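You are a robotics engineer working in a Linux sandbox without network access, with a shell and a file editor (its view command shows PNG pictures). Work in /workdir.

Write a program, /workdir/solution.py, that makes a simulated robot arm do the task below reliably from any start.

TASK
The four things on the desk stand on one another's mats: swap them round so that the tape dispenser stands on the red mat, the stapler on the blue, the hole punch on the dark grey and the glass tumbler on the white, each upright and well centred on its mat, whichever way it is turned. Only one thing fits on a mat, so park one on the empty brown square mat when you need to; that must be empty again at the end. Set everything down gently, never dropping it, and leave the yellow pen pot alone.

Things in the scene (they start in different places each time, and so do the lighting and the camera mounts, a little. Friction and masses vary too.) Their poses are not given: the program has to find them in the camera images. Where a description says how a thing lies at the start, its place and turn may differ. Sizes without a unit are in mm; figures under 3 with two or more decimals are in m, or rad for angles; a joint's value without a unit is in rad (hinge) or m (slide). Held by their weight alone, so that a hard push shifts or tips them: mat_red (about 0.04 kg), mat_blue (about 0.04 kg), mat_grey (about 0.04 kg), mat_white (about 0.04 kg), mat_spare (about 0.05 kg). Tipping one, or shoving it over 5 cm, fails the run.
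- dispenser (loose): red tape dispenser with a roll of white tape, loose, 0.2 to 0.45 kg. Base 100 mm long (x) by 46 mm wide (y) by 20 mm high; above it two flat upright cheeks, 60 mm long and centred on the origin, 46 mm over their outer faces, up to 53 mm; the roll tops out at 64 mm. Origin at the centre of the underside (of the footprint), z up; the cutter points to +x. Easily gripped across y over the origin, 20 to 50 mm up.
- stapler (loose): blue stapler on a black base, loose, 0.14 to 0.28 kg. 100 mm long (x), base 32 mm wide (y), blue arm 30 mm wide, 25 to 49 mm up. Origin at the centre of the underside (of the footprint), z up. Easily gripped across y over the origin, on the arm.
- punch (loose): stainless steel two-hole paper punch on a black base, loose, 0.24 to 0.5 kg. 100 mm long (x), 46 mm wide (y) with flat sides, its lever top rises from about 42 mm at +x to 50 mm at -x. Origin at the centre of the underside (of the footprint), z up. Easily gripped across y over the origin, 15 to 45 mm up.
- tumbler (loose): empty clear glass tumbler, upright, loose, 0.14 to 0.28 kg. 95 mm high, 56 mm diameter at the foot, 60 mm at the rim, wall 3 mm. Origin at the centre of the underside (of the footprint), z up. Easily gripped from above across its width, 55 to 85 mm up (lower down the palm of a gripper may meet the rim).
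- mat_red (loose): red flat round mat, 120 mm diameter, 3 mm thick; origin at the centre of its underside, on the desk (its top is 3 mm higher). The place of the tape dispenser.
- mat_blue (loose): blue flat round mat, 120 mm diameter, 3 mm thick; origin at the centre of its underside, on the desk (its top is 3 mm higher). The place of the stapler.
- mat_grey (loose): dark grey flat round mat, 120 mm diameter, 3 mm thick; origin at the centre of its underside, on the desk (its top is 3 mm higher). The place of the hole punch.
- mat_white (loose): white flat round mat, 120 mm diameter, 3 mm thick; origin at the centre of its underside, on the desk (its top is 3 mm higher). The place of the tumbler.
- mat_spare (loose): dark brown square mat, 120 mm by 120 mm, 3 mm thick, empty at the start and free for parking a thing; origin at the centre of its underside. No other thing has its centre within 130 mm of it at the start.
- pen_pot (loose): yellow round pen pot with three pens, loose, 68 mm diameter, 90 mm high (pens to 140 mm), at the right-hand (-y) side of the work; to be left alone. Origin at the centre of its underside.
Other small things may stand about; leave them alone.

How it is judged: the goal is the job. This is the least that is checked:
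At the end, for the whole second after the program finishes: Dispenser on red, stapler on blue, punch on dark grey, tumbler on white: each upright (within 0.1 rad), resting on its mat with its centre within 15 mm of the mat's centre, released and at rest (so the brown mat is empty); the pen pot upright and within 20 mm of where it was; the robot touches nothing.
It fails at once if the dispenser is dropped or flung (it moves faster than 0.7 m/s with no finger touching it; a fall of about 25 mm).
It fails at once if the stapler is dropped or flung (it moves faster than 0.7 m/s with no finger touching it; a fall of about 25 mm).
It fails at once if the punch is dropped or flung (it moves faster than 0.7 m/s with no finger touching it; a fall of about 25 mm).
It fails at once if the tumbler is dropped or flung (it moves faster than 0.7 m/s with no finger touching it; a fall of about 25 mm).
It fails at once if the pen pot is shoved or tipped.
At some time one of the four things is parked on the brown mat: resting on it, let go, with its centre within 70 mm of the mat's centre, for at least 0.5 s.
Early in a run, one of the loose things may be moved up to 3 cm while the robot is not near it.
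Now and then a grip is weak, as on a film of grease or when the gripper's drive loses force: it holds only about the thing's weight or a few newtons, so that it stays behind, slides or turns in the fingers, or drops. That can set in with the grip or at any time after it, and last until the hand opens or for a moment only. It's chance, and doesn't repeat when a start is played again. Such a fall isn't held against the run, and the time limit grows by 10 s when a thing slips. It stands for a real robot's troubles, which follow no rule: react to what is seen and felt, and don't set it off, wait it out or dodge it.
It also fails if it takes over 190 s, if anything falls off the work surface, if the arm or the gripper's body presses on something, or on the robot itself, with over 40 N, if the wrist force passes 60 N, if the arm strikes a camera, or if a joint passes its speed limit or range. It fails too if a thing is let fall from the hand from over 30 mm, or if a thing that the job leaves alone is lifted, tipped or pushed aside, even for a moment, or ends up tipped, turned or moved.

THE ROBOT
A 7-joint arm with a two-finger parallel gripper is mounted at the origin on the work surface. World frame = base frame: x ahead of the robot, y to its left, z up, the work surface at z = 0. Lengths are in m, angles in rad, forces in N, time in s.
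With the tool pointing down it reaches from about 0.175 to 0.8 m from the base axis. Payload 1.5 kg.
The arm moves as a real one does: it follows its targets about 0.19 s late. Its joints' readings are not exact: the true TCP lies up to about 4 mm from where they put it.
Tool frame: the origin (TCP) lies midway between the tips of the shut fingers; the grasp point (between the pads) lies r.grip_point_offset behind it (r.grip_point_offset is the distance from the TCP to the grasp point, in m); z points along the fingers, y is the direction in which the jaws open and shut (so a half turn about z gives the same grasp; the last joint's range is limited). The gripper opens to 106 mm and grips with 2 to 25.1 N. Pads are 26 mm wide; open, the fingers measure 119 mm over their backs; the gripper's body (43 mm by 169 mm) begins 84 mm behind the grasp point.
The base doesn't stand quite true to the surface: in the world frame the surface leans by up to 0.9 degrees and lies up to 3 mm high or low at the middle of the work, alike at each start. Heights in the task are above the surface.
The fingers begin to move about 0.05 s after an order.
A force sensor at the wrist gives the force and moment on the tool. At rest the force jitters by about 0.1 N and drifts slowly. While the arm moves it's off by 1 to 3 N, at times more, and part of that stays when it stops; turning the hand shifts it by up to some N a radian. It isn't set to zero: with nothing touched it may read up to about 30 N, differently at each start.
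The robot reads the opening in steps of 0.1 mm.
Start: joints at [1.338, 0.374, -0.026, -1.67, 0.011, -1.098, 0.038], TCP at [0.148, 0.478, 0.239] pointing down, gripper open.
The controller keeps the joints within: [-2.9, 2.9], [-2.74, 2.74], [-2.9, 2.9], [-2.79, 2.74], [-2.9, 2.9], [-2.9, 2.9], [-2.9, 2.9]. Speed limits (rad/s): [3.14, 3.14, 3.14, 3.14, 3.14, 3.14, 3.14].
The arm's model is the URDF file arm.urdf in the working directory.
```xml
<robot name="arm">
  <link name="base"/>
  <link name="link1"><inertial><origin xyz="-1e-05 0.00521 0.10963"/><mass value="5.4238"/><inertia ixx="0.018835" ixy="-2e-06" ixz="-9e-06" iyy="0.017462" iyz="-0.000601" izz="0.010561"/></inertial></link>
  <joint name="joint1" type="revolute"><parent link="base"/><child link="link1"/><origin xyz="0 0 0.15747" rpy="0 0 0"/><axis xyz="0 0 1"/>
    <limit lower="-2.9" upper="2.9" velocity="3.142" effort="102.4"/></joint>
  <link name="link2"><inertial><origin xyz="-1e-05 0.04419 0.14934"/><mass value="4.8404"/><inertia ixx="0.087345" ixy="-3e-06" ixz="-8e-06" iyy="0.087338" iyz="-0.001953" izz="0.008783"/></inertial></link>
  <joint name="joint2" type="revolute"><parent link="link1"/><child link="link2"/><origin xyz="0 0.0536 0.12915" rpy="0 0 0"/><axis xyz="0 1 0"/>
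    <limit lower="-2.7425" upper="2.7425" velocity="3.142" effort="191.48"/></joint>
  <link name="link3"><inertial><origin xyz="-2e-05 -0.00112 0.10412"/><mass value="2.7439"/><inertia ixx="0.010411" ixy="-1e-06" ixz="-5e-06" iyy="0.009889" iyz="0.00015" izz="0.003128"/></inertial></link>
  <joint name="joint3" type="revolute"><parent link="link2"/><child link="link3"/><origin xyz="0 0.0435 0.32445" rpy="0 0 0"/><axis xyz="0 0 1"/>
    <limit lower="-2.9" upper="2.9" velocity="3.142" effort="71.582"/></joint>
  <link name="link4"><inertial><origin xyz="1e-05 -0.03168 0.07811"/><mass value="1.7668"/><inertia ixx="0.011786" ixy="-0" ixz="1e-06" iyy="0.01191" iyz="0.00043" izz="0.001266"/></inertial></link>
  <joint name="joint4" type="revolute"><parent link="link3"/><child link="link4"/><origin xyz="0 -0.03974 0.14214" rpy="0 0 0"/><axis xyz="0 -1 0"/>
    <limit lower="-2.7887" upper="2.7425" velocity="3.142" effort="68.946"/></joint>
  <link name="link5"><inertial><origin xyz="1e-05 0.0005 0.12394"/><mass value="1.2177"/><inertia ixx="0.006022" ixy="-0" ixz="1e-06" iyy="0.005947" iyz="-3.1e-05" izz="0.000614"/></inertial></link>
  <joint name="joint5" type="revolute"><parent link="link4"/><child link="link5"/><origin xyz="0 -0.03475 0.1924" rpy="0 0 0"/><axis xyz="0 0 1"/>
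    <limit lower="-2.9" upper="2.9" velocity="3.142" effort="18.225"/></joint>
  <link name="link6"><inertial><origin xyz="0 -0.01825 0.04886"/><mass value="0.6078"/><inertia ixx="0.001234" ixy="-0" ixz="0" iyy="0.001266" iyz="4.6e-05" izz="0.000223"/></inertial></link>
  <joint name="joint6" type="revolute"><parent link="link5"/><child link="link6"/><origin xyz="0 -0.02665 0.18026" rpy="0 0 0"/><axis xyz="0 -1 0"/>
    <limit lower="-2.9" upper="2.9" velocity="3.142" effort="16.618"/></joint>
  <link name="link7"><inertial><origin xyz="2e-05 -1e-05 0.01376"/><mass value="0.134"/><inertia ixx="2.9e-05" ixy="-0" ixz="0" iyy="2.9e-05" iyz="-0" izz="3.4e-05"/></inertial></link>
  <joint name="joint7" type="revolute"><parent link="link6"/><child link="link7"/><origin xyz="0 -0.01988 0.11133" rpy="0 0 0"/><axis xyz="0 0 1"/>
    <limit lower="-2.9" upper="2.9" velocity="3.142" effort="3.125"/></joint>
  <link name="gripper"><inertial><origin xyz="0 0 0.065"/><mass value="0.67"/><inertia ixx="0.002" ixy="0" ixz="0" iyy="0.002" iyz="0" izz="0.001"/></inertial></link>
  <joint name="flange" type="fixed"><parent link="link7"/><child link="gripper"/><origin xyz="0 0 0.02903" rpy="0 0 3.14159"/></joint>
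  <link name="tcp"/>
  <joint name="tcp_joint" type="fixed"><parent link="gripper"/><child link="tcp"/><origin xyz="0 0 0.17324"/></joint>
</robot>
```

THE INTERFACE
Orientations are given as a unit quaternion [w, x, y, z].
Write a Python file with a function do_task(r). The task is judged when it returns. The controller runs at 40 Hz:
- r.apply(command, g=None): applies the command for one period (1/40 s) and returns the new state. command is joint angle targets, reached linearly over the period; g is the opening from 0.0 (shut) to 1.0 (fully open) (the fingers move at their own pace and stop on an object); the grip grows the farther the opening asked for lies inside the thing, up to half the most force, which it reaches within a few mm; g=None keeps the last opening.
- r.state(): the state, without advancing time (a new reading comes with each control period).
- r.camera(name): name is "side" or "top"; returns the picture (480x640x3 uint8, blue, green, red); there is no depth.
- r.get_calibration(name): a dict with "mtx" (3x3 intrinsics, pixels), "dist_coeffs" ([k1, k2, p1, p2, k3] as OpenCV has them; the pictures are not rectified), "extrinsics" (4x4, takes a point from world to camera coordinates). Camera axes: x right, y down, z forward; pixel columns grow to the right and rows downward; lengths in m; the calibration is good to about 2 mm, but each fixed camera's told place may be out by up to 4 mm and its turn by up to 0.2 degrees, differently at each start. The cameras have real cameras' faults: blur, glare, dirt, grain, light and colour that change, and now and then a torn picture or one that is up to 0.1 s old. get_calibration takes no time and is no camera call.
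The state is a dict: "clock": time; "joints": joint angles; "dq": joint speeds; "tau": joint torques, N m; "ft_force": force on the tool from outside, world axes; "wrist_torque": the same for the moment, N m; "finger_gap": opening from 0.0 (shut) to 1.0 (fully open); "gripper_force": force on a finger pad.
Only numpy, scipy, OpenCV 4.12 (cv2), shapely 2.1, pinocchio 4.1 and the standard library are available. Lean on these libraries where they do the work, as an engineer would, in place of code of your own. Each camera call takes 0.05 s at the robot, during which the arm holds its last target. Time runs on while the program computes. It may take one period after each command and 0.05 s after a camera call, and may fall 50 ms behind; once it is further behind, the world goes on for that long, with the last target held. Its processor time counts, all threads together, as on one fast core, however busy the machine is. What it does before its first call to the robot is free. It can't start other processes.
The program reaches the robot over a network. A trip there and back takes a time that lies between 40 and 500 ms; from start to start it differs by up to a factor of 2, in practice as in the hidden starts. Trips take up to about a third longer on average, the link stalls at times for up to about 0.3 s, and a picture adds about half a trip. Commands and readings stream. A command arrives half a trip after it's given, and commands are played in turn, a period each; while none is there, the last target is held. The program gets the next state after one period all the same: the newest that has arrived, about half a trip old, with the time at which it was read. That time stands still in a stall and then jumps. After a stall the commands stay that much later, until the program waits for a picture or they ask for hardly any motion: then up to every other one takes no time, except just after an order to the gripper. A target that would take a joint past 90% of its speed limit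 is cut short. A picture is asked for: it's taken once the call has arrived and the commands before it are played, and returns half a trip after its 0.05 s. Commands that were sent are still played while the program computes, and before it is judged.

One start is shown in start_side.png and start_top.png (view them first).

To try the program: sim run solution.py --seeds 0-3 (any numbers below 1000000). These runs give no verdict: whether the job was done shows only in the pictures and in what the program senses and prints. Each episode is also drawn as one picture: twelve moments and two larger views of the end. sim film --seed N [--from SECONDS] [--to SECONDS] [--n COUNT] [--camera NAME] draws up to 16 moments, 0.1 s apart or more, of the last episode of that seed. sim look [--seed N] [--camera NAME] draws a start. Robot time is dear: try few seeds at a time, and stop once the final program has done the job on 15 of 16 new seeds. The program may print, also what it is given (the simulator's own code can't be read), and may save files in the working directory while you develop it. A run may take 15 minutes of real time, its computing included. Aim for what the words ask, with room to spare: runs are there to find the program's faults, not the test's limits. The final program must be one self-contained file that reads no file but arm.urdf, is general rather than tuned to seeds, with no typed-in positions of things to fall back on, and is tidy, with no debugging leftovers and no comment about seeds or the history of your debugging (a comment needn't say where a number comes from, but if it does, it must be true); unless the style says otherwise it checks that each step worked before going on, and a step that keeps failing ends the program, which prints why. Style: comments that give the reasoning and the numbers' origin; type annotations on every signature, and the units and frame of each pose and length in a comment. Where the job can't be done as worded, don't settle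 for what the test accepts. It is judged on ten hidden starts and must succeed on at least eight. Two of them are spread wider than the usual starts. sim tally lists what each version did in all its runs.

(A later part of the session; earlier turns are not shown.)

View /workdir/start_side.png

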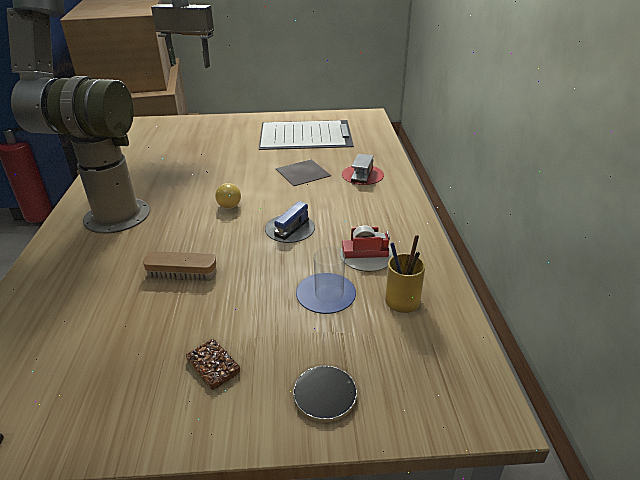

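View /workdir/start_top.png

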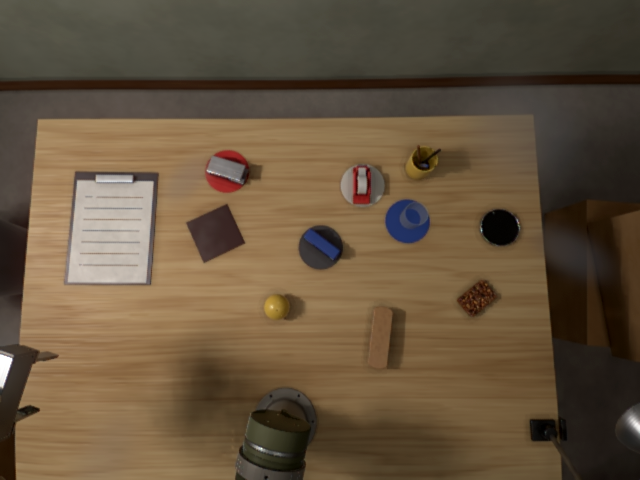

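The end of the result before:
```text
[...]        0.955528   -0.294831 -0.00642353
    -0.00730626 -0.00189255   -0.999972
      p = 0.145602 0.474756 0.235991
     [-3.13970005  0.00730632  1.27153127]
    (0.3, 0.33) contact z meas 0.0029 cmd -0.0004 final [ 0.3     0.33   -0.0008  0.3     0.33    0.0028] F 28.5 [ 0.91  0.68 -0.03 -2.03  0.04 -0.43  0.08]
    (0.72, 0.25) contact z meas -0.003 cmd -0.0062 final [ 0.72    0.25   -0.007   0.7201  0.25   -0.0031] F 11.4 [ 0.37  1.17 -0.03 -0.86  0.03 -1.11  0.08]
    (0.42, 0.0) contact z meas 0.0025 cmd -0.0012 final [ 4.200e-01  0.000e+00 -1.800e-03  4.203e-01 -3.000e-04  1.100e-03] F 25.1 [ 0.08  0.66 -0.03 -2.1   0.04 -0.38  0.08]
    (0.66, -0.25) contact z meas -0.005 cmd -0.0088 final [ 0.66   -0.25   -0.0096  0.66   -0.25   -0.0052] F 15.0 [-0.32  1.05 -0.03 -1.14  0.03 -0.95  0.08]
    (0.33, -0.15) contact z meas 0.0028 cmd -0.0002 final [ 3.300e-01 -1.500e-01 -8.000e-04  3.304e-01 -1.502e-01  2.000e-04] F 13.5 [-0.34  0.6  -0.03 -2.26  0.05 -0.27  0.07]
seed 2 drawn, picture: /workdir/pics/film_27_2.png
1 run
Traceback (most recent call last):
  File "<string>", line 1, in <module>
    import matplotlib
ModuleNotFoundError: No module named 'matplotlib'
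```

```bash
cd /workdir; cat > dev/plot.py <<'E'
import numpy as np,cv2
def plot(t,rows,fn,W=1800,H=170):
    out=[]
    for name,ys in rows:
        im=np.full((H,W,3),255,'u1');ys=np.atleast_2d(ys);lo,hi=ys.min(),ys.max()+1e-9
        for s in np.arange(np.ceil(t[0]),t[-1],max(1,round((t[-1]-t[0])/30))):
            x=int((s-t[0])/(t[-1]-t[0])*W);cv2.line(im,(x,0),(x,H),(225,225,225));cv2.putText(im,'%d'%s,(x,H-3),0,.35,(0,0,0))
        for y,c in zip(ys,[(0,0,220),(0,150,0),(220,0,0)]):
            cv2.polylines(im,[np.c_[(t-t[0])/(t[-1]-t[0])*W,H-12-(y-lo)/(hi-lo)*(H-20)].astype('i4')],False,c)
        cv2.putText(im,'%s [%.4g,%.4g]'%(name,lo,hi),(5,14),0,.5,(0,0,0));im[-1]=0;out.append(im)
    cv2.imwrite(fn,np.vstack(out))
E
cd dev; python3 -c "
from plot import *
a=np.load('../data/probe.npy');np.set_printoptions(precision=4,suppress=True,linewidth=150)
plot(a[:,0],[('z',a[:,[3,6]].T),('err',(a[:,4:7]-a[:,1:4]).T),('fxy',a[:,7:9].T),('fz',np.minimum(a[:,9],np.median(a[:,9])+5)),('gap',a[:,10])],'../pics/p.png')
print(a[:25,[0,10,11]].T); i=np.argmax(a[:,9]>np.median(a[:,9])+5); print(a[i-6:i+25,[0,3,6,9]])"
```

View /workdir/pics/p.png

View /workdir/pics/home.png

```text
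[[0.     0.     0.0083 0.0333 0.0333 0.0333 0.0333 0.0333 0.0333 0.2083 0.2333 0.25   0.2833 0.3083 0.3333 0.3583 0.3833 0.4083 0.4333 0.4583 0.4833
  0.5083 0.5083 0.5333 0.5833]
 [1.0005 1.0005 1.0005 1.0005 1.0005 1.0005 1.0005 1.0005 1.0005 0.8376 0.7882 0.7546 0.6861 0.6344 0.5828 0.53   0.4772 0.4256 0.3728 0.32   0.2672
  0.2145 0.2145 0.1617 0.0651]
 [0.     0.     0.     0.     0.     0.     0.     0.     0.     0.     0.     0.     0.     0.     0.     0.     0.     0.     0.     0.     0.
  0.     0.     0.     0.    ]]
[[ 5.6833  0.0004  0.0037 -8.4921]
 [ 5.7083  0.0002  0.0035 -8.3225]
 [ 5.7333 -0.      0.0033 -8.4003]
 [ 5.7583 -0.0002  0.0031 -8.358 ]
 [ 5.7833 -0.0004  0.0029 -4.6796]
 [ 5.8083 -0.0006  0.0029 -5.7204]
 [ 5.8333 -0.0008  0.0029 -3.007 ]
 [ 5.85   -0.0008  0.0029 -2.7761]
 [ 5.875  -0.0008  0.0028  0.0704]
 [ 5.9    -0.0008  0.0028  1.5388]
 [ 5.925  -0.0008  0.0028  3.0714]
 [ 5.95   -0.0008  0.0028  4.5359]
 [ 5.9833 -0.0008  0.0028  6.5486]
 [ 6.0083 -0.0008  0.0028  8.1205]
 [ 6.0333 -0.0008  0.0028  9.6233]
 [ 6.0583 -0.0008  0.0028 11.136 ]
 [ 6.0833 -0.0008  0.0028 12.5237]
 [ 6.1083 -0.0008  0.0028 14.0853]
 [ 6.1333 -0.0008  0.0028 15.5684]
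 [ 6.1583 -0.0008  0.0028 16.882 ]
 [ 6.1583 -0.0008  0.0028 16.882 ]
 [ 6.1833 -0.0008  0.0028 17.9002]
 [ 6.2333 -0.0008  0.0027 19.115 ]
 [ 6.2583 -0.0008  0.0028 19.5585]
 [ 6.2833 -0.0008  0.0028 19.8126]
 [ 6.3083 -0.0008  0.0028 19.9947]
 [ 6.325  -0.0008  0.0028 20.1201]
 [ 6.35   -0.0008  0.0028 20.262 ]
 [ 6.375  -0.0006  0.0027 20.3156]
 [ 6.4083 -0.      0.0027 20.3127]
 [ 6.4333  0.0009  0.0027 20.5176]]
```

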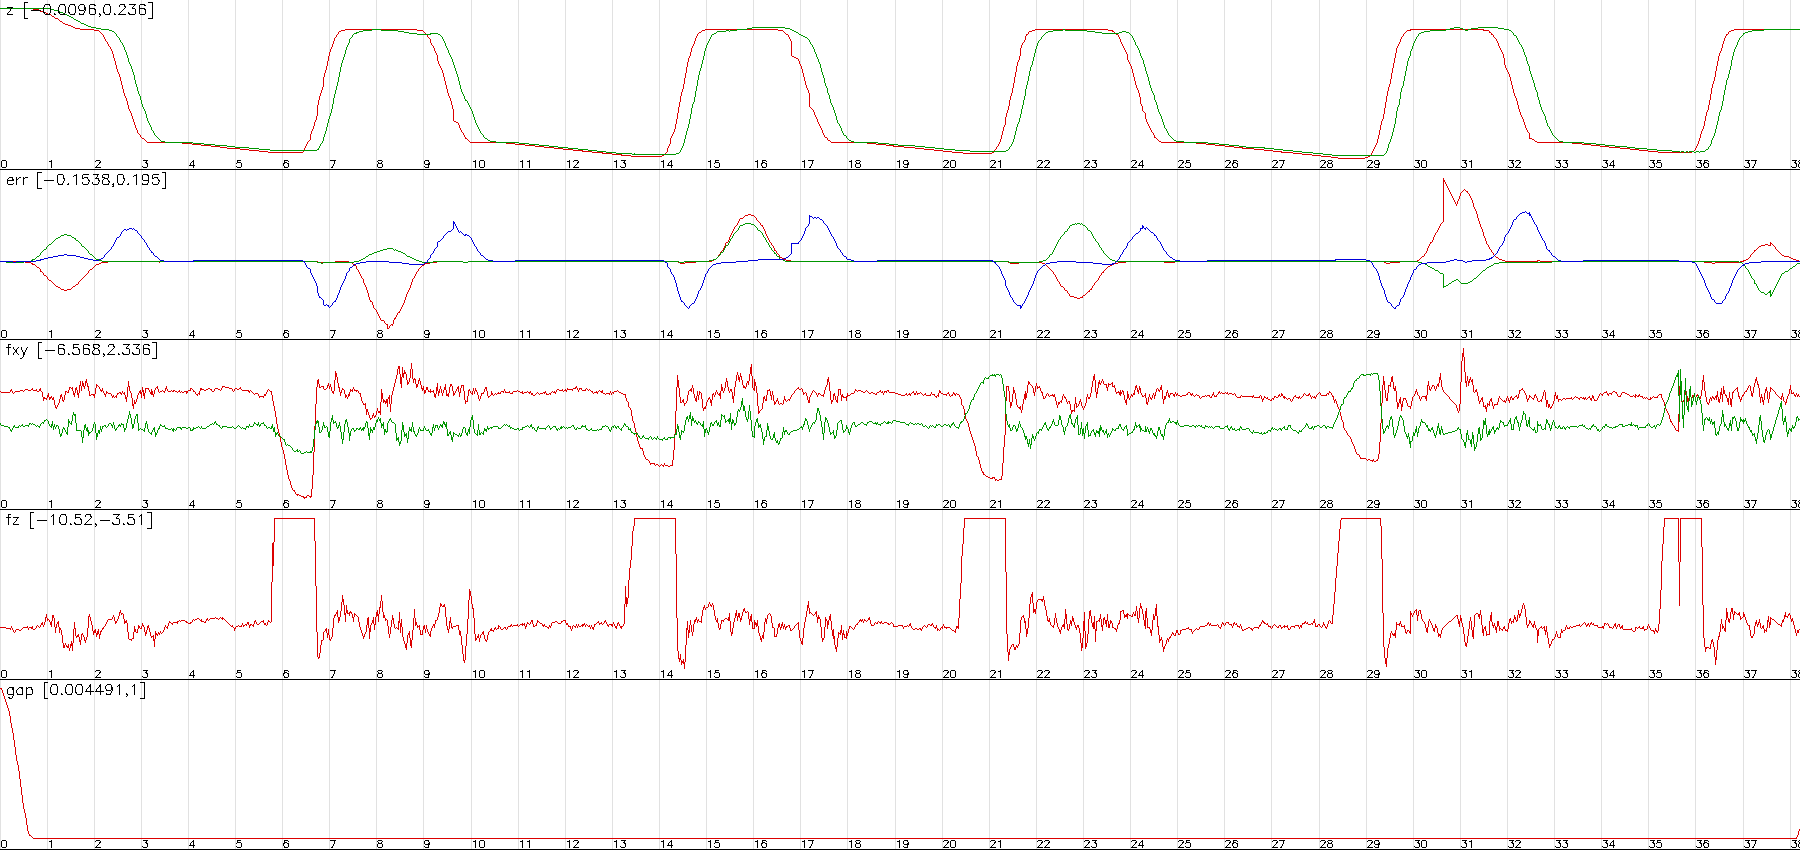

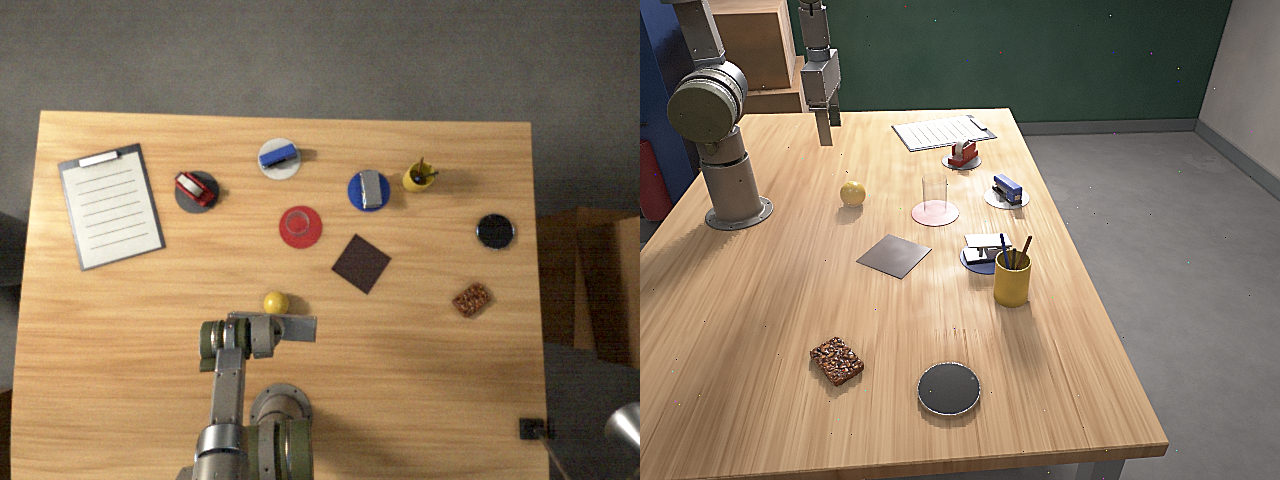

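```bash
cd /workdir; cat > dev/p1_head.py <<'E'
"""Swap four desk things round so that each stands on its own mat.

Seeing: outlines of the known shapes are matched to the edges in both cameras; colour says
which is which. Moving: each thing is gripped from above, carried low round the others, and
lowered until the wrist feels the mat. The scene is looked at anew after every move and the
next move is chosen from what is seen, which also deals with slips and with shifted things.

Units are m, rad, N and s. Places are (x, y) and poses (x, y, yaw) in the world (base) frame.
A "height" is measured from the desk under that place, a "z" in the world frame.
"""
from __future__ import annotations

from collections.abc import Callable, Iterable
from dataclasses import dataclass, replace
from itertools import permutations, product
from typing import Any

import cv2
import numpy as np
import pinocchio as pin
from scipy.ndimage import maximum_filter
from scipy.optimize import linear_sum_assignment, minimize

Array = np.ndarray

# ---------------------------------------------------------------- the scene, from the task's text

GOAL = {"dispenser": "red", "stapler": "blue", "punch": "grey", "tumbler": "white"}
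SPARE = "brown"
MAT_RADIUS, MAT_TOP = 0.060, 0.003  # m; the square mat's half side is the same 60 mm


@dataclass(frozen=True)
class Kind:
    """Sizes of a thing in m, in its own frame (origin under its centre, x along, z up)."""
    length: float
    width: float
    height: float
    grip_width: float
    grip_heights: tuple[float, ...]  # of the grasp point, the best first


KINDS = {
    "dispenser": Kind(0.100, 0.046, 0.064, 0.046, (0.036, 0.046)),
    "stapler": Kind(0.100, 0.032, 0.049, 0.030, (0.036, 0.043)),
    "punch": Kind(0.100, 0.046, 0.050, 0.046, (0.031, 0.040)),
    "tumbler": Kind(0.060, 0.060, 0.095, 0.059, (0.070,)),
}
# Blocks (x0, x1, y0, y1, z0, z1) that stand in for a thing in the pictures, own frame, typed in
# mm. Outer sizes are the task's; the inner ones are estimated from enlarged pictures.
BLOCKS = {name: np.array(blocks) / 1000 for name, blocks in {
    "dispenser": [(-50, 50, -23, 23, 0, 20), (-30, 30, -23, -15, 20, 53), (-30, 30, 15, 23, 20, 53),
                  (-24, 44, -10, 10, 30, 56)],
    "stapler": [(-50, 50, -16, 16, 0, 8), (-48, 48, -15, 15, 32, 47)],
    "punch": [(-50, 50, -23, 23, 0, 10), (-50, 45, -23, 23, 43, 46)],
}.items()}
CUPS = {"tumbler": (0.028, 0.029, 0.095), "pot": (0.034, 0.034, 0.090)}  # foot, rim radius, height
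PENS_RADIUS, PENS_HEIGHT = 0.047, 0.140  # m; how far the pens lean out is read off the pictures

# The desk leans alike at each start. Plane through five fingertip touches spread over the work:
# z at the base axis (m), then the slopes along x and y.
DESK_PLANE = (0.0087, -0.0175, 0.003)


class Failure(Exception):
    """The job can't go on; the message says why."""


def desk_z(place: Array) -> Array:
    """World z (m) of the desk under world places (..., 2 or more)."""
    return DESK_PLANE[0] + DESK_PLANE[1] * place[..., 0] + DESK_PLANE[2] * place[..., 1]


def lifted(place: Array, height: float | Array) -> Array:
    """World points (..., 3) that lie `height` m above the desk at world places (..., 2 or more)."""
    return np.stack([place[..., 0], place[..., 1], desk_z(place) + height], axis=-1)


def turn(yaw: float) -> Array:
    """Rotation by `yaw` rad about z."""
    return pin.rpy.rpyToMatrix(0.0, 0.0, float(yaw))


def distance(a: Array, b: Array) -> float:
    """Distance (m) in the plane between two places, poses or points of one frame."""
    return float(np.hypot(a[0] - b[0], a[1] - b[1]))


def grid(*axes: Iterable[float]) -> Array:
    """All combinations of the given coordinates, one in each row."""
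    return np.stack(np.meshgrid(*axes, indexing="ij"), axis=-1).reshape(-1, len(axes))


E
cat > dev/p2_see.py <<'E'
# ---------------------------------------------------------------- seeing

# Maps of the desk cover what the arm can reach in front of it: cell [i, j] lies at
# MAP_ORIGIN + CELL * (i, j), m, world frame.
CELL = 0.0025
MAP_ORIGIN, MAP_SHAPE = np.array([0.10, -0.65]), (300, 520)
MAP_PLACES = (MAP_ORIGIN + CELL * grid(*map(np.arange, MAP_SHAPE))).reshape(*MAP_SHAPE, 2)


def sample(image: Array, pixels: Array) -> Array:
    """Values of `image` at a 2-D array of (column, row) positions."""
    return cv2.remap(image, pixels.astype(np.float32), None, cv2.INTER_LINEAR,
                     borderMode=cv2.BORDER_REPLICATE)


def edge_field(image: Array) -> Array:
    """Edges of a colour image as strength * (cos, sin) of twice the angle of their normal.

    Doubling the angle makes an edge count alike whichever side is brighter. The strength grows
    only as the fourth root of the contrast, so that a faint but whole outline (glass, white on
    glare) beats a few strong edges that happen to line up.
    """
    smooth = cv2.GaussianBlur(image, (0, 0), 0.7)
    gx, gy = (cv2.Scharr(smooth, cv2.CV_32F, dx, 1 - dx, scale=1 / 32) for dx in (1, 0))
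    xx, yy, xy = (cv2.transform(p, np.ones((1, 3))) for p in (gx * gx, gy * gy, gx * gy))
    grain = 4.0  # grey levels a pixel: weaker slopes are wood grain or noise
    scale = (xx + yy + grain ** 2) ** -0.875 / 30.0 ** 0.25  # 1 for a clear edge of 30 a pixel
    return cv2.merge([(xx - yy) * scale, 2 * xy * scale])


class View:
    """A picture with its calibration."""

    def __init__(self, frames: list[Array], calibration: dict[str, Array]) -> None:
        # With three frames, the median takes out a torn one and much of the grain.
        stack = np.array(frames, np.float32)
        self.image = stack[0] if len(frames) < 3 else (stack.sum(0) - stack.max(0) - stack.min(0)) / (len(frames) - 2)
        self.edges = edge_field(self.image)
        self.calibration = calibration
        self.eye = np.linalg.inv(calibration["extrinsics"])[:3, 3]  # m, world frame
        self.shift = np.zeros(2)  # pixels; lines the side camera up with the top one

    def project(self, points: Array) -> Array:
        """Pixels (..., 2) of world points (..., 3). cv2.projectPoints is too slow for whole maps."""
        pose, matrix = self.calibration["extrinsics"], self.calibration["mtx"]
        k1, k2, p1, p2, k3 = np.ravel(self.calibration["dist_coeffs"])
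        local = points @ pose[:3, :3].T + pose[:3, 3]
        x, y = local[..., 0] / local[..., 2], local[..., 1] / local[..., 2]
        r2 = x * x + y * y
        gain = 1 + r2 * (k1 + r2 * (k2 + r2 * k3))
        bent = np.stack([x * gain + 2 * p1 * x * y + p2 * (r2 + 2 * x * x),
                         y * gain + 2 * p2 * x * y + p1 * (r2 + 2 * y * y)], axis=-1)
        return bent * np.diag(matrix)[:2] + matrix[:2, 2] + self.shift

    def colours(self, points: Array) -> Array:
        """Colours (n, 3; blue, green, red) at world points (n, 3)."""
        return sample(self.image, self.project(points)[None])[0]

    def desk_map(self, height: float) -> Array:
        """The picture laid out as a desk map, true for what lies `height` m above the desk."""
        return sample(self.image, self.project(lifted(MAP_PLACES, height)))


def ring(radius: float, height: float, count: int = 48) -> tuple[Array, Array]:
    """Points (m) and tangents of a level circle round the origin."""
    angle = np.linspace(0, 2 * np.pi, count, endpoint=False)
    cos, sin, zero = np.cos(angle), np.sin(angle), np.zeros(count)
    return np.c_[radius * cos, radius * sin, zero + height], np.c_[-sin, cos, zero]


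def line(start: Array, end: Array, spacing: float = 0.006) -> tuple[Array, Array]:
    """Points (m) and tangents along a straight edge, in the frame of its ends."""
    length = np.linalg.norm(end - start)
    count = round(length / spacing)
    share = (np.arange(count)[:, None] + 0.5) / max(count, 1)
    return start + share * (end - start), np.tile((end - start) / length, (count, 1))


def block_edges(blocks: Array) -> tuple[Array, Array]:
    """Points (m) and tangents along all edges of the blocks, in their frame."""
    corners = [grid(*block.reshape(3, 2)) for block in blocks]
    lines = [line(c[i], c[i | bit]) for c in corners for i in range(8) for bit in (1, 2, 4) if not i & bit]
    return np.vstack([p for p, _ in lines]), np.vstack([t for _, t in lines])


BLOCK_EDGES = {name: block_edges(blocks) for name, blocks in BLOCKS.items()}


def outline(name: str, eye: Array) -> tuple[Array, Array]:
    """Points (m) and tangents of the edges of a mat or thing that show from `eye`; own frame.

    A thing's origin is taken to lie at mat height; the 3 mm less on the bare desk hardly shows.
    """
    if name in BLOCKS:
        points, tangents = BLOCK_EDGES[name]
        # An edge point is hidden if its ray to the eye runs through a (slightly shrunk) block.
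        faces = BLOCKS[name].reshape(1, -1, 3, 2) + np.array([0.0005, -0.0005])
        cuts = (faces - points[:, None, :, None]) / (eye - points)[:, None, :, None]
        enter, leave = cuts.min(-1).max(-1), cuts.max(-1).min(-1)
        shown = ~((enter < leave) & (leave > 0)).any(1)
        return points[shown], tangents[shown]
    if name in CUPS:
        foot, rim, height = CUPS[name]
        toward = np.r_[eye[:2], 0] / np.linalg.norm(eye[:2])
        points, tangents = ring(foot, 0.0, 32)
        near = points @ toward > 0
        parts = [ring(rim, height, 32), (points[near], tangents[near])]
        # The two sides count for as long as they look from the eye.
        spacing = 0.005 * np.linalg.norm(eye) / np.linalg.norm(eye[:2])
        for side in (np.cross(toward, [0, 0, sign]) for sign in (1, -1)):
            parts.append(line(foot * side, rim * side + [0, 0, height], spacing))
    elif name == SPARE:
        corners = MAT_RADIUS * np.array([[1, 1, 0], [-1, 1, 0], [-1, -1, 0], [1, -1, 0]])
        parts = [line(corners[i - 1], corners[i]) for i in range(4)]
    else:
        parts = [ring(MAT_RADIUS, 0.0, 64)]
    return np.vstack([p for p, _ in parts]), np.vstack([t for _, t in parts])


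def to_world(pose: Array, points: Array) -> Array:
    """World points of `points` (m) given in the frame of a mat or thing at `pose`."""
    return points @ turn(pose[2]).T + lifted(pose, MAT_TOP)


def edge_scores(view: View, name: str, pose: Array, shifts: Array) -> Array:
    """How well the outline lies on edges (about 1 at best), for each shift (n, 2; m, world)."""
    rotation = turn(pose[2])
    points, tangents = outline(name, (view.eye - lifted(pose, MAT_TOP)) @ rotation)
    points, step = to_world(pose, points), 0.001
    pixels, *moved = view.project(np.array(
        [points, points + step * tangents @ rotation.T, points + [step, 0, step * DESK_PLANE[1]],
         points + [0, step, step * DESK_PLANE[2]]]))
    along, per_x, per_y = (np.array(moved) - pixels) / step
    angle = 2 * np.arctan2(along[:, 0], -along[:, 1])
    # Over some centimetres the projection is as good as linear, which makes a search cheap.
    field = sample(view.edges, pixels + shifts[:, :1, None] * per_x + shifts[:, 1:, None] * per_y)
    return (field[..., 0] @ np.cos(angle) + field[..., 1] @ np.sin(angle)) / len(points)


@dataclass
class Sighting:
    """A pose (x, y, yaw; world frame) and how well the pictures bear it out."""
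    pose: Array
    score: float


def has_yaw(name: str) -> bool:
    """Whether the outline changes when the mat or thing is turned."""
    return name in BLOCKS or name == SPARE


def match(views: list[View], name: str, pose: Array, shifts: Array) -> Array:
    """Edge scores over the views; a second (side) view counts half, as things hide each other there."""
    return np.average([edge_scores(view, name, pose, shifts) for view in views], axis=0,
                      weights=[2, 1][:len(views)])


def search(views: list[View], name: str, centre: Array, radius: float, yaws: Iterable[float]) -> list[Sighting]:
    """For each yaw, the best fit within `radius` m of the world place `centre`; best first."""
    steps = np.arange(-radius, radius + 1e-6, 0.003)
    shifts = grid(steps, steps)
    shifts = shifts[np.hypot(*shifts.T) <= radius]
    found = []
    for yaw in yaws:
        scores = match(views, name, np.r_[centre[:2], yaw], shifts)
        found.append(Sighting(np.r_[centre[:2] + shifts[scores.argmax()], yaw], float(scores.max())))
    return sorted(found, key=lambda sighting: -sighting.score)


def refine(views: list[View], name: str, pose: Array) -> Sighting:
    """The best fit close to `pose`, to 0.5 mm and 0.015 rad."""
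    steps = np.arange(-6, 7) * 0.0005
    shifts = grid(steps, steps)
    for yaw_step in (0.045, 0.015):
        yaws = pose[2] + yaw_step * np.array([-2, -1, 0, 1, 2] if has_yaw(name) else [0])
        scores = np.array([match(views, name, np.r_[pose[:2], yaw], shifts) for yaw in yaws])
        i, j = np.unravel_index(scores.argmax(), scores.shape)
        pose = np.r_[pose[:2] + shifts[j], yaws[i]]
    return Sighting(pose, float(scores.max()))


def map_peaks(field: Array, points: Array, tangents: Array, count: int) -> list[Sighting]:
    """The best places for a flat outline (m, world axes) in the edge field of a desk map."""
    half = int(np.abs(points[:, :2]).max() / CELL) + 2
    kernels = np.zeros((2, 2 * half + 1, 2 * half + 1), np.float32)
    rows, columns = np.round(points[:, :2] / CELL).astype(int).T + half
    angle = 2 * np.arctan2(-tangents[:, 1], tangents[:, 0])
    np.add.at(kernels, (slice(None), rows, columns), np.array([np.cos(angle), np.sin(angle)]) / len(points))
    scores = sum(cv2.filter2D(field[..., k], -1, kernels[k], borderType=cv2.BORDER_CONSTANT) for k in (0, 1))
    peaks = np.argwhere(scores == maximum_filter(scores, size=21))
    peaks = peaks[np.argsort(-scores[tuple(peaks.T)])[:count]]
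    return [Sighting(np.r_[MAP_PLACES[i, j], 0.0], float(scores[i, j])) for i, j in peaks]


def tints(colours: Array) -> dict[str, Array]:
    """How red, blue and yellow colours (..., 3) are: 0 for grey, near 1 for a pure tint.

    Wood is orange, so its green stands above its blue; taking that off leaves it no redness.
    """
    blue, green, red = np.moveaxis(colours / (colours.max(-1, keepdims=True) + 20.0), -1, 0)
    return {"red": red - green - np.maximum(green - blue, 0), "blue": blue - np.maximum(red, green),
            "yellow": green - blue - np.abs(red - green)}


def mat_likeness(top: View, pose: Array) -> dict[str, float]:
    """For each round mat, how well (0 to 1) the band inside the rim at `pose` has its colour."""
    band = top.colours(to_world(pose, ring(0.054, 0.0)[0]))
    desk = np.median(top.colours(to_world(pose, ring(0.070, 0.0)[0])), axis=0)
    tint = tints(band)
    red, blue = np.clip(tint["red"] / 0.25, 0, 1), np.clip((tint["blue"] - 0.05) / 0.15, 0, 1)
    plain = 1 - np.maximum(red, blue)
    # Wood reflects little blue: in that channel white is brighter than the desk and grey darker.
    light = np.clip(0.5 + 3 * np.log((band[:, 0] + 10) / (desk[0] + 10) / 0.95), 0, 1)
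    return {"red": red.mean(), "blue": blue.mean(), "grey": (plain * (1 - light)).mean(),
            "white": (plain * light).mean()}


def find_mats(top: View, side: View) -> dict[str, Array]:
    """Poses of the five mats, from a search of the whole desk."""
    fields = [edge_field(view.desk_map(MAT_TOP)) for view in (top, side)]
    field = 0.75 * fields[0] + 0.25 * fields[1]
    discs = map_peaks(field, *ring(MAT_RADIUS, 0.0, 150), count=8)
    names = list(GOAL.values())
    likeness = [mat_likeness(top, disc.pose) for disc in discs]
    merit = np.array([[disc.score * like[name] for disc, like in zip(discs, likeness)] for name in names])
    mats = {}
    for i, j in zip(*linear_sum_assignment(merit, maximize=True)):
        DEBUG[names[i]] = (merit[i, j], np.sort(np.delete(merit[i], j))[-1])
        if merit[i, j] < 0.08:
            raise Failure(f"the {names[i]} mat is not to be seen")
        mats[names[i]] = refine([top], names[i], discs[j].pose).pose
    points, tangents = outline(SPARE, top.eye)
    squares = [Sighting(peak.pose + [0, 0, yaw], peak.score) for yaw in np.arange(0, np.pi / 2, np.pi / 24)
               for peak in map_peaks(field, points @ turn(yaw).T, tangents @ turn(yaw).T, count=1)]
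    square = refine([top], SPARE, max(squares, key=lambda peak: peak.score).pose)
    DEBUG[SPARE] = (square.score,)
    if square.score < 0.4:
        raise Failure("the brown mat is not to be seen")
    return mats | {SPARE: square.pose}


def side_shift(side: View, mats: dict[str, Array]) -> Array:
    """Shift (pixels) that lays the side picture's mats where the top camera puts them."""
    shifts = []
    for name, pose in mats.items():
        seen = refine([side], name, search([side], name, pose, 0.021, [pose[2]])[0].pose).pose
        shifts.append(side.project(lifted(seen, MAT_TOP)) - side.project(lifted(pose, MAT_TOP)))
    return side.shift + np.median(shifts, axis=0)


def find_pot(top: View, side: View) -> Array:
    """Pose of the pen pot: a rim of its size, on a body of its shape that is yellow."""
    _, radius, height = CUPS["pot"]
    best = Sighting(np.zeros(3), 0.0)
    for peak in map_peaks(edge_field(top.desk_map(height)), *ring(radius, 0.0, 90), count=12):
        fit = refine([top, side], "pot", search([top, side], "pot", peak.pose, 0.009, [0.0])[0].pose)
        wall = side.colours(to_world(fit.pose, grid([-0.015, 0.0, 0.015], [-radius], [0.02, 0.045, 0.07])))
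        inside = top.colours(to_world(fit.pose, ring(0.6 * radius, height)[0]))
        fit.score *= np.clip(np.median(tints(wall)["yellow"]) / 0.2, 0.3, 1)
        fit.score *= np.clip(np.percentile(tints(inside)["yellow"], 75) / 0.15, 0.1, 1)
        best = max(best, fit, key=lambda sighting: sighting.score)
    DEBUG['pot'] = (best.score,)
    if best.score < 0.15:
        raise Failure("the pen pot is not to be seen")
    return best.pose


def thing_likeness(top: View, name: str, pose: Array) -> float:
    """How well (0 to 1) the top of a thing at `pose` has the colours that it should have."""
    def tint_at(xs: Iterable[float], ys: Iterable[float], height: float) -> dict[str, Array]:
        return tints(top.colours(to_world(pose, grid(xs, ys, [height]))))

    def plain(tint: dict[str, Array]) -> float:
        return np.clip(2 - np.maximum(tint["red"], tint["blue"]) / 0.12, 0, 1).mean()

    along = np.linspace(-0.04, 0.04, 9)
    if name == "dispenser":
        cheeks = tint_at(along * 0.6, [-0.018, 0.018], 0.053)
        return float(np.clip(cheeks["red"] / 0.2, 0, 1).mean() * plain(tint_at(along * 0.4, [0.0], 0.06)))
    if name == "stapler":
        return float(np.clip((tint_at(along, [-0.007, 0.007], 0.049)["blue"] - 0.05) / 0.15, 0, 1).mean())
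    if name == "punch":
        return float(plain(tint_at(along * 0.9, [-0.016, 0.0, 0.016], 0.046)) ** 2)
    # Glass shows what is under it, so that its inside is even; the other things are not.
    inside = top.colours(to_world(pose, grid(along * 0.3, along * 0.3, [0.05])))
    return float(np.clip(2 - inside.std(0).max() / 25, 0.3, 1))


def find_thing(top: View, side: View, name: str, centre: Array, radius: float) -> Sighting:
    """The best fit, by outline and colour, within `radius` m of the world place `centre`."""
    if name in BLOCKS:
        rough = search([top], name, centre, radius, np.arange(0, np.pi, np.pi / 24))[:10]
        pose = max(rough, key=lambda s: s.score * thing_likeness(top, name, s.pose)).pose
        starts = [pose, pose + [0, 0, np.pi]]
    else:
        starts = [search([top, side], name, centre, radius, [0.0])[0].pose]
    fit = max((refine([top, side], name, start) for start in starts), key=lambda s: s.score)
    return Sighting(fit.pose, fit.score * thing_likeness(top, name, fit.pose))


def find_things(top: View, side: View, mats: dict[str, Array]) -> dict[str, Array]:
    """Poses of the four things, which at the start stand one on each round mat."""
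    fits = [[find_thing(top, side, name, mats[mat], 0.039) for mat in GOAL.values()] for name in GOAL]
    scores = np.array([[fit.score for fit in row] for row in fits])
    things = {}
    for name, i, j in zip(GOAL, *linear_sum_assignment(scores, maximize=True)):
        DEBUG[name] = (scores[i, j], np.sort(np.delete(scores[i], j))[-1])
        things[name] = fits[i][j].pose
    return things


E
cat > dev/tp.py <<'E'
import sys,pickle,glob,time,cv2,numpy as np
cv2.setNumThreads(1)
import types
S=types.ModuleType('S');sys.modules['S']=S;S.DEBUG={}
exec(compile(open('dev/p1_head.py').read()+open('dev/p2_see.py').read(),'S','exec'),S.__dict__)
np.set_printoptions(precision=1,suppress=True,linewidth=200)
def tile(v,name,pose,h=34,k=4):
    c=v.project(S.lifted(pose,.03));o=(c-h).astype(int)
    im=cv2.warpAffine(v.image,np.array([[k,0,-k*o[0]],[0,k,-k*o[1]]],float),(2*h*k,2*h*k),flags=cv2.INTER_CUBIC).clip(0,255).astype('u1')
    p,_=S.outline(name,(v.eye-S.lifted(pose,.003))@S.turn(pose[2]))
    for u in (v.project(S.to_world(pose,p))-o)*k: cv2.circle(im,tuple(np.round(u).astype(int)),1,(0,255,0),-1)
    return im
if __name__=='__main__':
  fs=sorted(glob.glob('data/cap*'));a,b=int(sys.argv[1]),int(sys.argv[2]);rows=[];res=[]
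  for k in range(a,min(b,len(fs))):
    d=pickle.load(open(fs[k],'rb'));t0=time.process_time();S.DEBUG.clear()
    try:
        top,side=[S.View(d[n],d['cal'][n]) for n in('top','side')]
        mats=S.find_mats(top,side);side.shift=S.side_shift(side,mats);pot=S.find_pot(top,side);th=S.find_things(top,side,mats)
    except S.Failure as e: print(k,'FAIL',e,S.DEBUG);continue
    off={}
    for n,p in th.items():
        m=min(mats,key=lambda m:S.distance(mats[m],p));off[n]=(m,((p-mats[m])[:2]@S.turn(p[2])[:2,:2]*1000))
    print(k,'%.1fs'%(time.process_time()-t0),side.shift,' '.join(n[:2]+'/'.join('%.2f'%x for x in v) for n,v in S.DEBUG.items()),' '.join(m[0]+str(o) for m,o in off.values()),'pot%.0f'%(1000*min(S.distance(pot,m) for m in mats.values())))
    res.append((k,mats,pot,th,side.shift,[o for _,o in off.values()]))
    rows.append(np.hstack([tile(v,n,p) for n,p in th.items() for v in(top,side)]))
  print(np.mean([r[-1] for r in res],0),np.std([r[-1] for r in res],0))
  cv2.imwrite('pics/fit.png',np.vstack(rows[:6]));pickle.dump(res,open('data/res.pkl','wb'))
E
OMP_NUM_THREADS=1 python3 dev/tp.py 0 24
```

View /workdir/pics/fit.png

```text
0 0.9s [-2.   0.7] re0.86/0.32 bl0.26/0.10 gr0.63/0.36 wh0.55/0.24 br1.09 po0.70 di0.51/0.05 st0.72/0.16 pu0.66/0.55 tu0.61/0.29 w[0.6 8.7] g[-3.5 -0.1] b[2.7 0. ] r[ 1.5 -2. ] pot137
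1 0.9s [2.9 2.1] re0.77/0.39 bl0.50/0.06 gr0.45/0.37 wh0.54/0.29 br1.09 po0.60 di0.02/0.01 st0.81/0.39 pu0.79/0.33 tu0.59/0.30 g[-5.7 29.4] w[3.3 0.8] b[7.4 0.2] r[ 5.5 -0.5] pot165
2 0.9s [-0.2  0.5] re0.87/0.59 bl1.02/0.06 gr0.44/0.24 wh0.59/0.23 br1.10 po0.31 di0.59/0.02 st0.71/0.26 pu0.35/0.13 tu0.55/0.34 r[-3.  -0.5] w[-0.   2.5] g[-5.6 28.1] b[-12.   0.] pot202
3 0.9s [ 0.1 -0.4] re0.95/0.32 bl0.72/0.05 gr0.57/0.48 wh0.58/0.29 br1.10 po0.50 di0.61/0.01 st0.71/0.20 pu0.65/0.23 tu0.55/0.39 g[ 3.6 -2.3] w[ 0.5 -1.3] b[ 1.5 -0.2] r[1.5 3. ] pot133
4 0.9s [-0.5 -0.6] re0.92/0.19 bl1.01/0.22 gr0.61/0.45 wh0.56/0.25 br1.07 po0.47 di0.59/0.02 st0.74/0.38 pu0.84/0.53 tu0.49/0.44 w[-0.4  6.1] g[ 8.1 -0.5] b[-1.8 -0.9] r[9.5 6. ] pot146
5 0.9s [0.2 1.9] re0.75/0.73 bl0.85/0.08 gr0.37/0.10 wh0.68/0.20 br1.08 po0.25 di0.53/0.01 st0.72/0.19 pu0.33/0.39 tu0.53/0.31 r[-5.8  1.8] w[-3.3  2.2] g[ 6.2 37.5] b[0.5 7. ] pot130
6 0.9s [ 1.6 -0.4] re0.78/0.37 bl0.94/0.07 gr0.53/0.43 wh0.52/0.26 br1.09 po0.54 di0.59/0.11 st0.67/0.27 pu0.68/0.13 tu0.52/0.37 g[-5.   0.4] w[ 7.2 -1.7] r[ 2.1 -0.1] b[4.5 7. ] pot205
7 0.9s [-1.2 -0.7] re0.69/0.36 bl0.96/0.10 gr0.51/0.49 wh0.66/0.12 br1.09 po0.67 di0.70/0.20 st0.72/0.24 pu0.79/0.20 tu0.46/0.29 g[ 0.7 -4.9] w[-0.8  3.4] r[ 2.3 -2.2] b[0. 6.] pot164
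8 0.9s [-3.5 -0.2] re0.70/0.17 bl0.89/0.09 gr0.56/0.32 wh0.53/0.22 br1.12 po0.21 di0.68/0.20 st0.30/0.29 pu0.90/0.48 tu0.55/0.38 w[ 1.6 -1.3] g[ 5.6 13. ] r[0.8 0.6] b[-5.  -1.5] pot237
9 0.9s [-0.1  0.4] re0.91/0.49 bl0.61/0.07 gr0.46/0.31 wh0.31/0.22 br1.07 po0.63 di0.46/0.04 st0.00/0.39 pu0.76/0.29 tu0.55/0.37 w[0.7 0.8] g[ 3.4 38.9] b[-0.9 -0.5] r[1.5 3. ] pot124
10 0.9s [-1.4 -1.3] re0.72/0.38 bl0.95/0.08 gr0.52/0.42 wh0.55/0.15 br1.15 po0.66 di0.60/0.15 st0.76/0.29 pu0.75/0.17 tu0.48/0.32 g[-5.1  5.4] w[ 3.9 -2.2] r[-3.  -0.4] b[-0.5  6. ] pot250
11 0.9s [ 2.1 -1.2] re0.82/0.21 bl0.82/0.06 gr0.49/0.43 wh0.61/0.16 br1.11 po0.59 di0.42/0.05 st0.73/0.24 pu0.92/0.39 tu0.39/0.30 g[-0.6  1. ] w[2.1 3.8] r[2.9 3.1] b[-5.5  1.5] pot158
12 1.0s [-1.1  0.4] re0.64/0.34 bl1.06/0.07 gr0.55/0.19 wh0.83/0.25 br1.11 po0.65 di0.59/0.00 st0.88/0.30 pu0.84/0.62 tu0.56/0.42 g[0.2 6.4] w[2.5 3.9] r[ 2.7 -4.2] b[-3.5  6.5] pot192
13 1.0s [-3.1  1.3] re0.57/0.24 bl0.91/0.09 gr0.60/0.32 wh0.45/0.27 br1.05 po0.61 di0.67/0.09 st0.59/0.37 pu0.81/0.28 tu0.45/0.37 w[0.1 4.1] g[-2.3  8.5] r[1.3 4.4] b[6. 4.] pot184
14 1.0s [0.4 1.9] re0.49/0.24 bl0.91/0.10 gr0.69/0.43 wh0.60/0.24 br1.10 po0.56 di0.57/0.03 st0.77/0.23 pu0.83/0.37 tu0.54/0.39 w[-4.2 -3.4] g[-0.1 -1. ] r[ 9.5 -0.6] b[ 5. -2.] pot130
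15 1.0s [0.1 1.5] re0.88/0.23 bl0.76/0.09 gr0.66/0.36 wh0.58/0.31 br1.08 po0.65 di0.51/0.03 st0.64/0.28 pu0.88/0.40 tu0.58/0.33 w[-0.7  1.4] g[-5.8 -5.5] b[0.3 0.9] r[-5. -5.] pot194
16 0.9s [2.  0.6] re0.85/0.30 bl0.68/0.08 gr0.68/0.41 wh0.56/0.26 br1.11 po0.60 di0.53/0.01 st0.63/0.24 pu0.74/0.24 tu0.62/0.17 w[2.1 0. ] g[-3.2 -0.5] b[8.9 0.3] r[-1.5 -6.5] pot140
17 0.9s [1.3 1.5] re0.84/0.36 bl0.78/0.01 gr0.51/0.36 wh0.67/0.28 br1.13 po0.28 di0.59/0.01 st0.79/0.31 pu0.64/0.32 tu0.67/0.29 g[ 0. -0.] w[4.7 2.1] b[ 2.7 -4.7] r[ 3.  -5.5] pot176
18 1.0s [-0.7 -1.4] re0.92/0.26 bl0.71/0.05 gr0.67/0.52 wh0.75/0.19 br1.12 po0.55 di0.58/0.00 st0.78/0.26 pu0.71/0.19 tu0.55/0.41 g[ 5.4 -3.7] w[-0.   1.8] b[ 2.3 -2.7] r[-1.5  7.5] pot280
19 1.0s [-1.7  1.7] re0.66/0.34 bl0.93/0.09 gr0.65/0.33 wh0.51/0.26 br1.05 po0.39 di0.48/0.16 st0.63/0.25 pu0.63/0.56 tu0.55/0.28 w[ 4.9 -0.6] g[-1.9 -3.8] r[-3.5 -0.7] b[7.  2.5] pot145
20 1.0s [-0.1  1. ] re0.96/0.26 bl0.72/0.29 gr0.51/0.42 wh0.66/0.28 br1.14 po0.68 di0.73/0.00 st0.63/0.36 pu0.74/0.27 tu0.64/0.36 w[ 1.7 -2.9] g[-1.8  0.2] b[5.3 3.5] r[ 1.  -6.5] pot128
21 1.0s [-2.   2.5] re0.67/0.34 bl0.84/0.09 gr0.67/0.18 wh0.48/0.23 br1.14 po0.31 di0.58/0.16 st0.77/0.41 pu0.71/0.22 tu0.60/0.11 w[3.9 0.8] g[-2.4  4. ] r[ 3.3 -0.6] b[8.  3.5] pot204
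22 1.0s [-0.8 -0.3] re0.81/0.39 bl1.01/0.08 gr0.55/0.46 wh0.49/0.26 br1.09 po0.57 di0.51/0.18 st0.72/0.28 pu0.81/0.17 tu0.64/0.35 g[-5.3 -2. ] w[-2.9  3. ] r[ 1.8 -0.8] b[10.  -0.5] pot145
23 1.0s [-2.1  1.7] re0.69/0.42 bl0.55/0.06 gr0.37/0.30 wh0.62/0.24 br1.08 po0.61 di0.40/0.15 st0.75/0.43 pu0.90/0.18 tu0.56/0.37 g[-23.6  -2.9] w[-0.6 -4.6] b[ 0.4 -1.5] r[11.  2.] pot218
[[-1.4  1.7]
 [ 0.5  2.8]
 [ 2.1  2.4]
 [ 1.7  1.5]] [[5.7 6.7]
 [3.6 8.5]
 [3.6 9.5]
 [5.5 4.4]]
```

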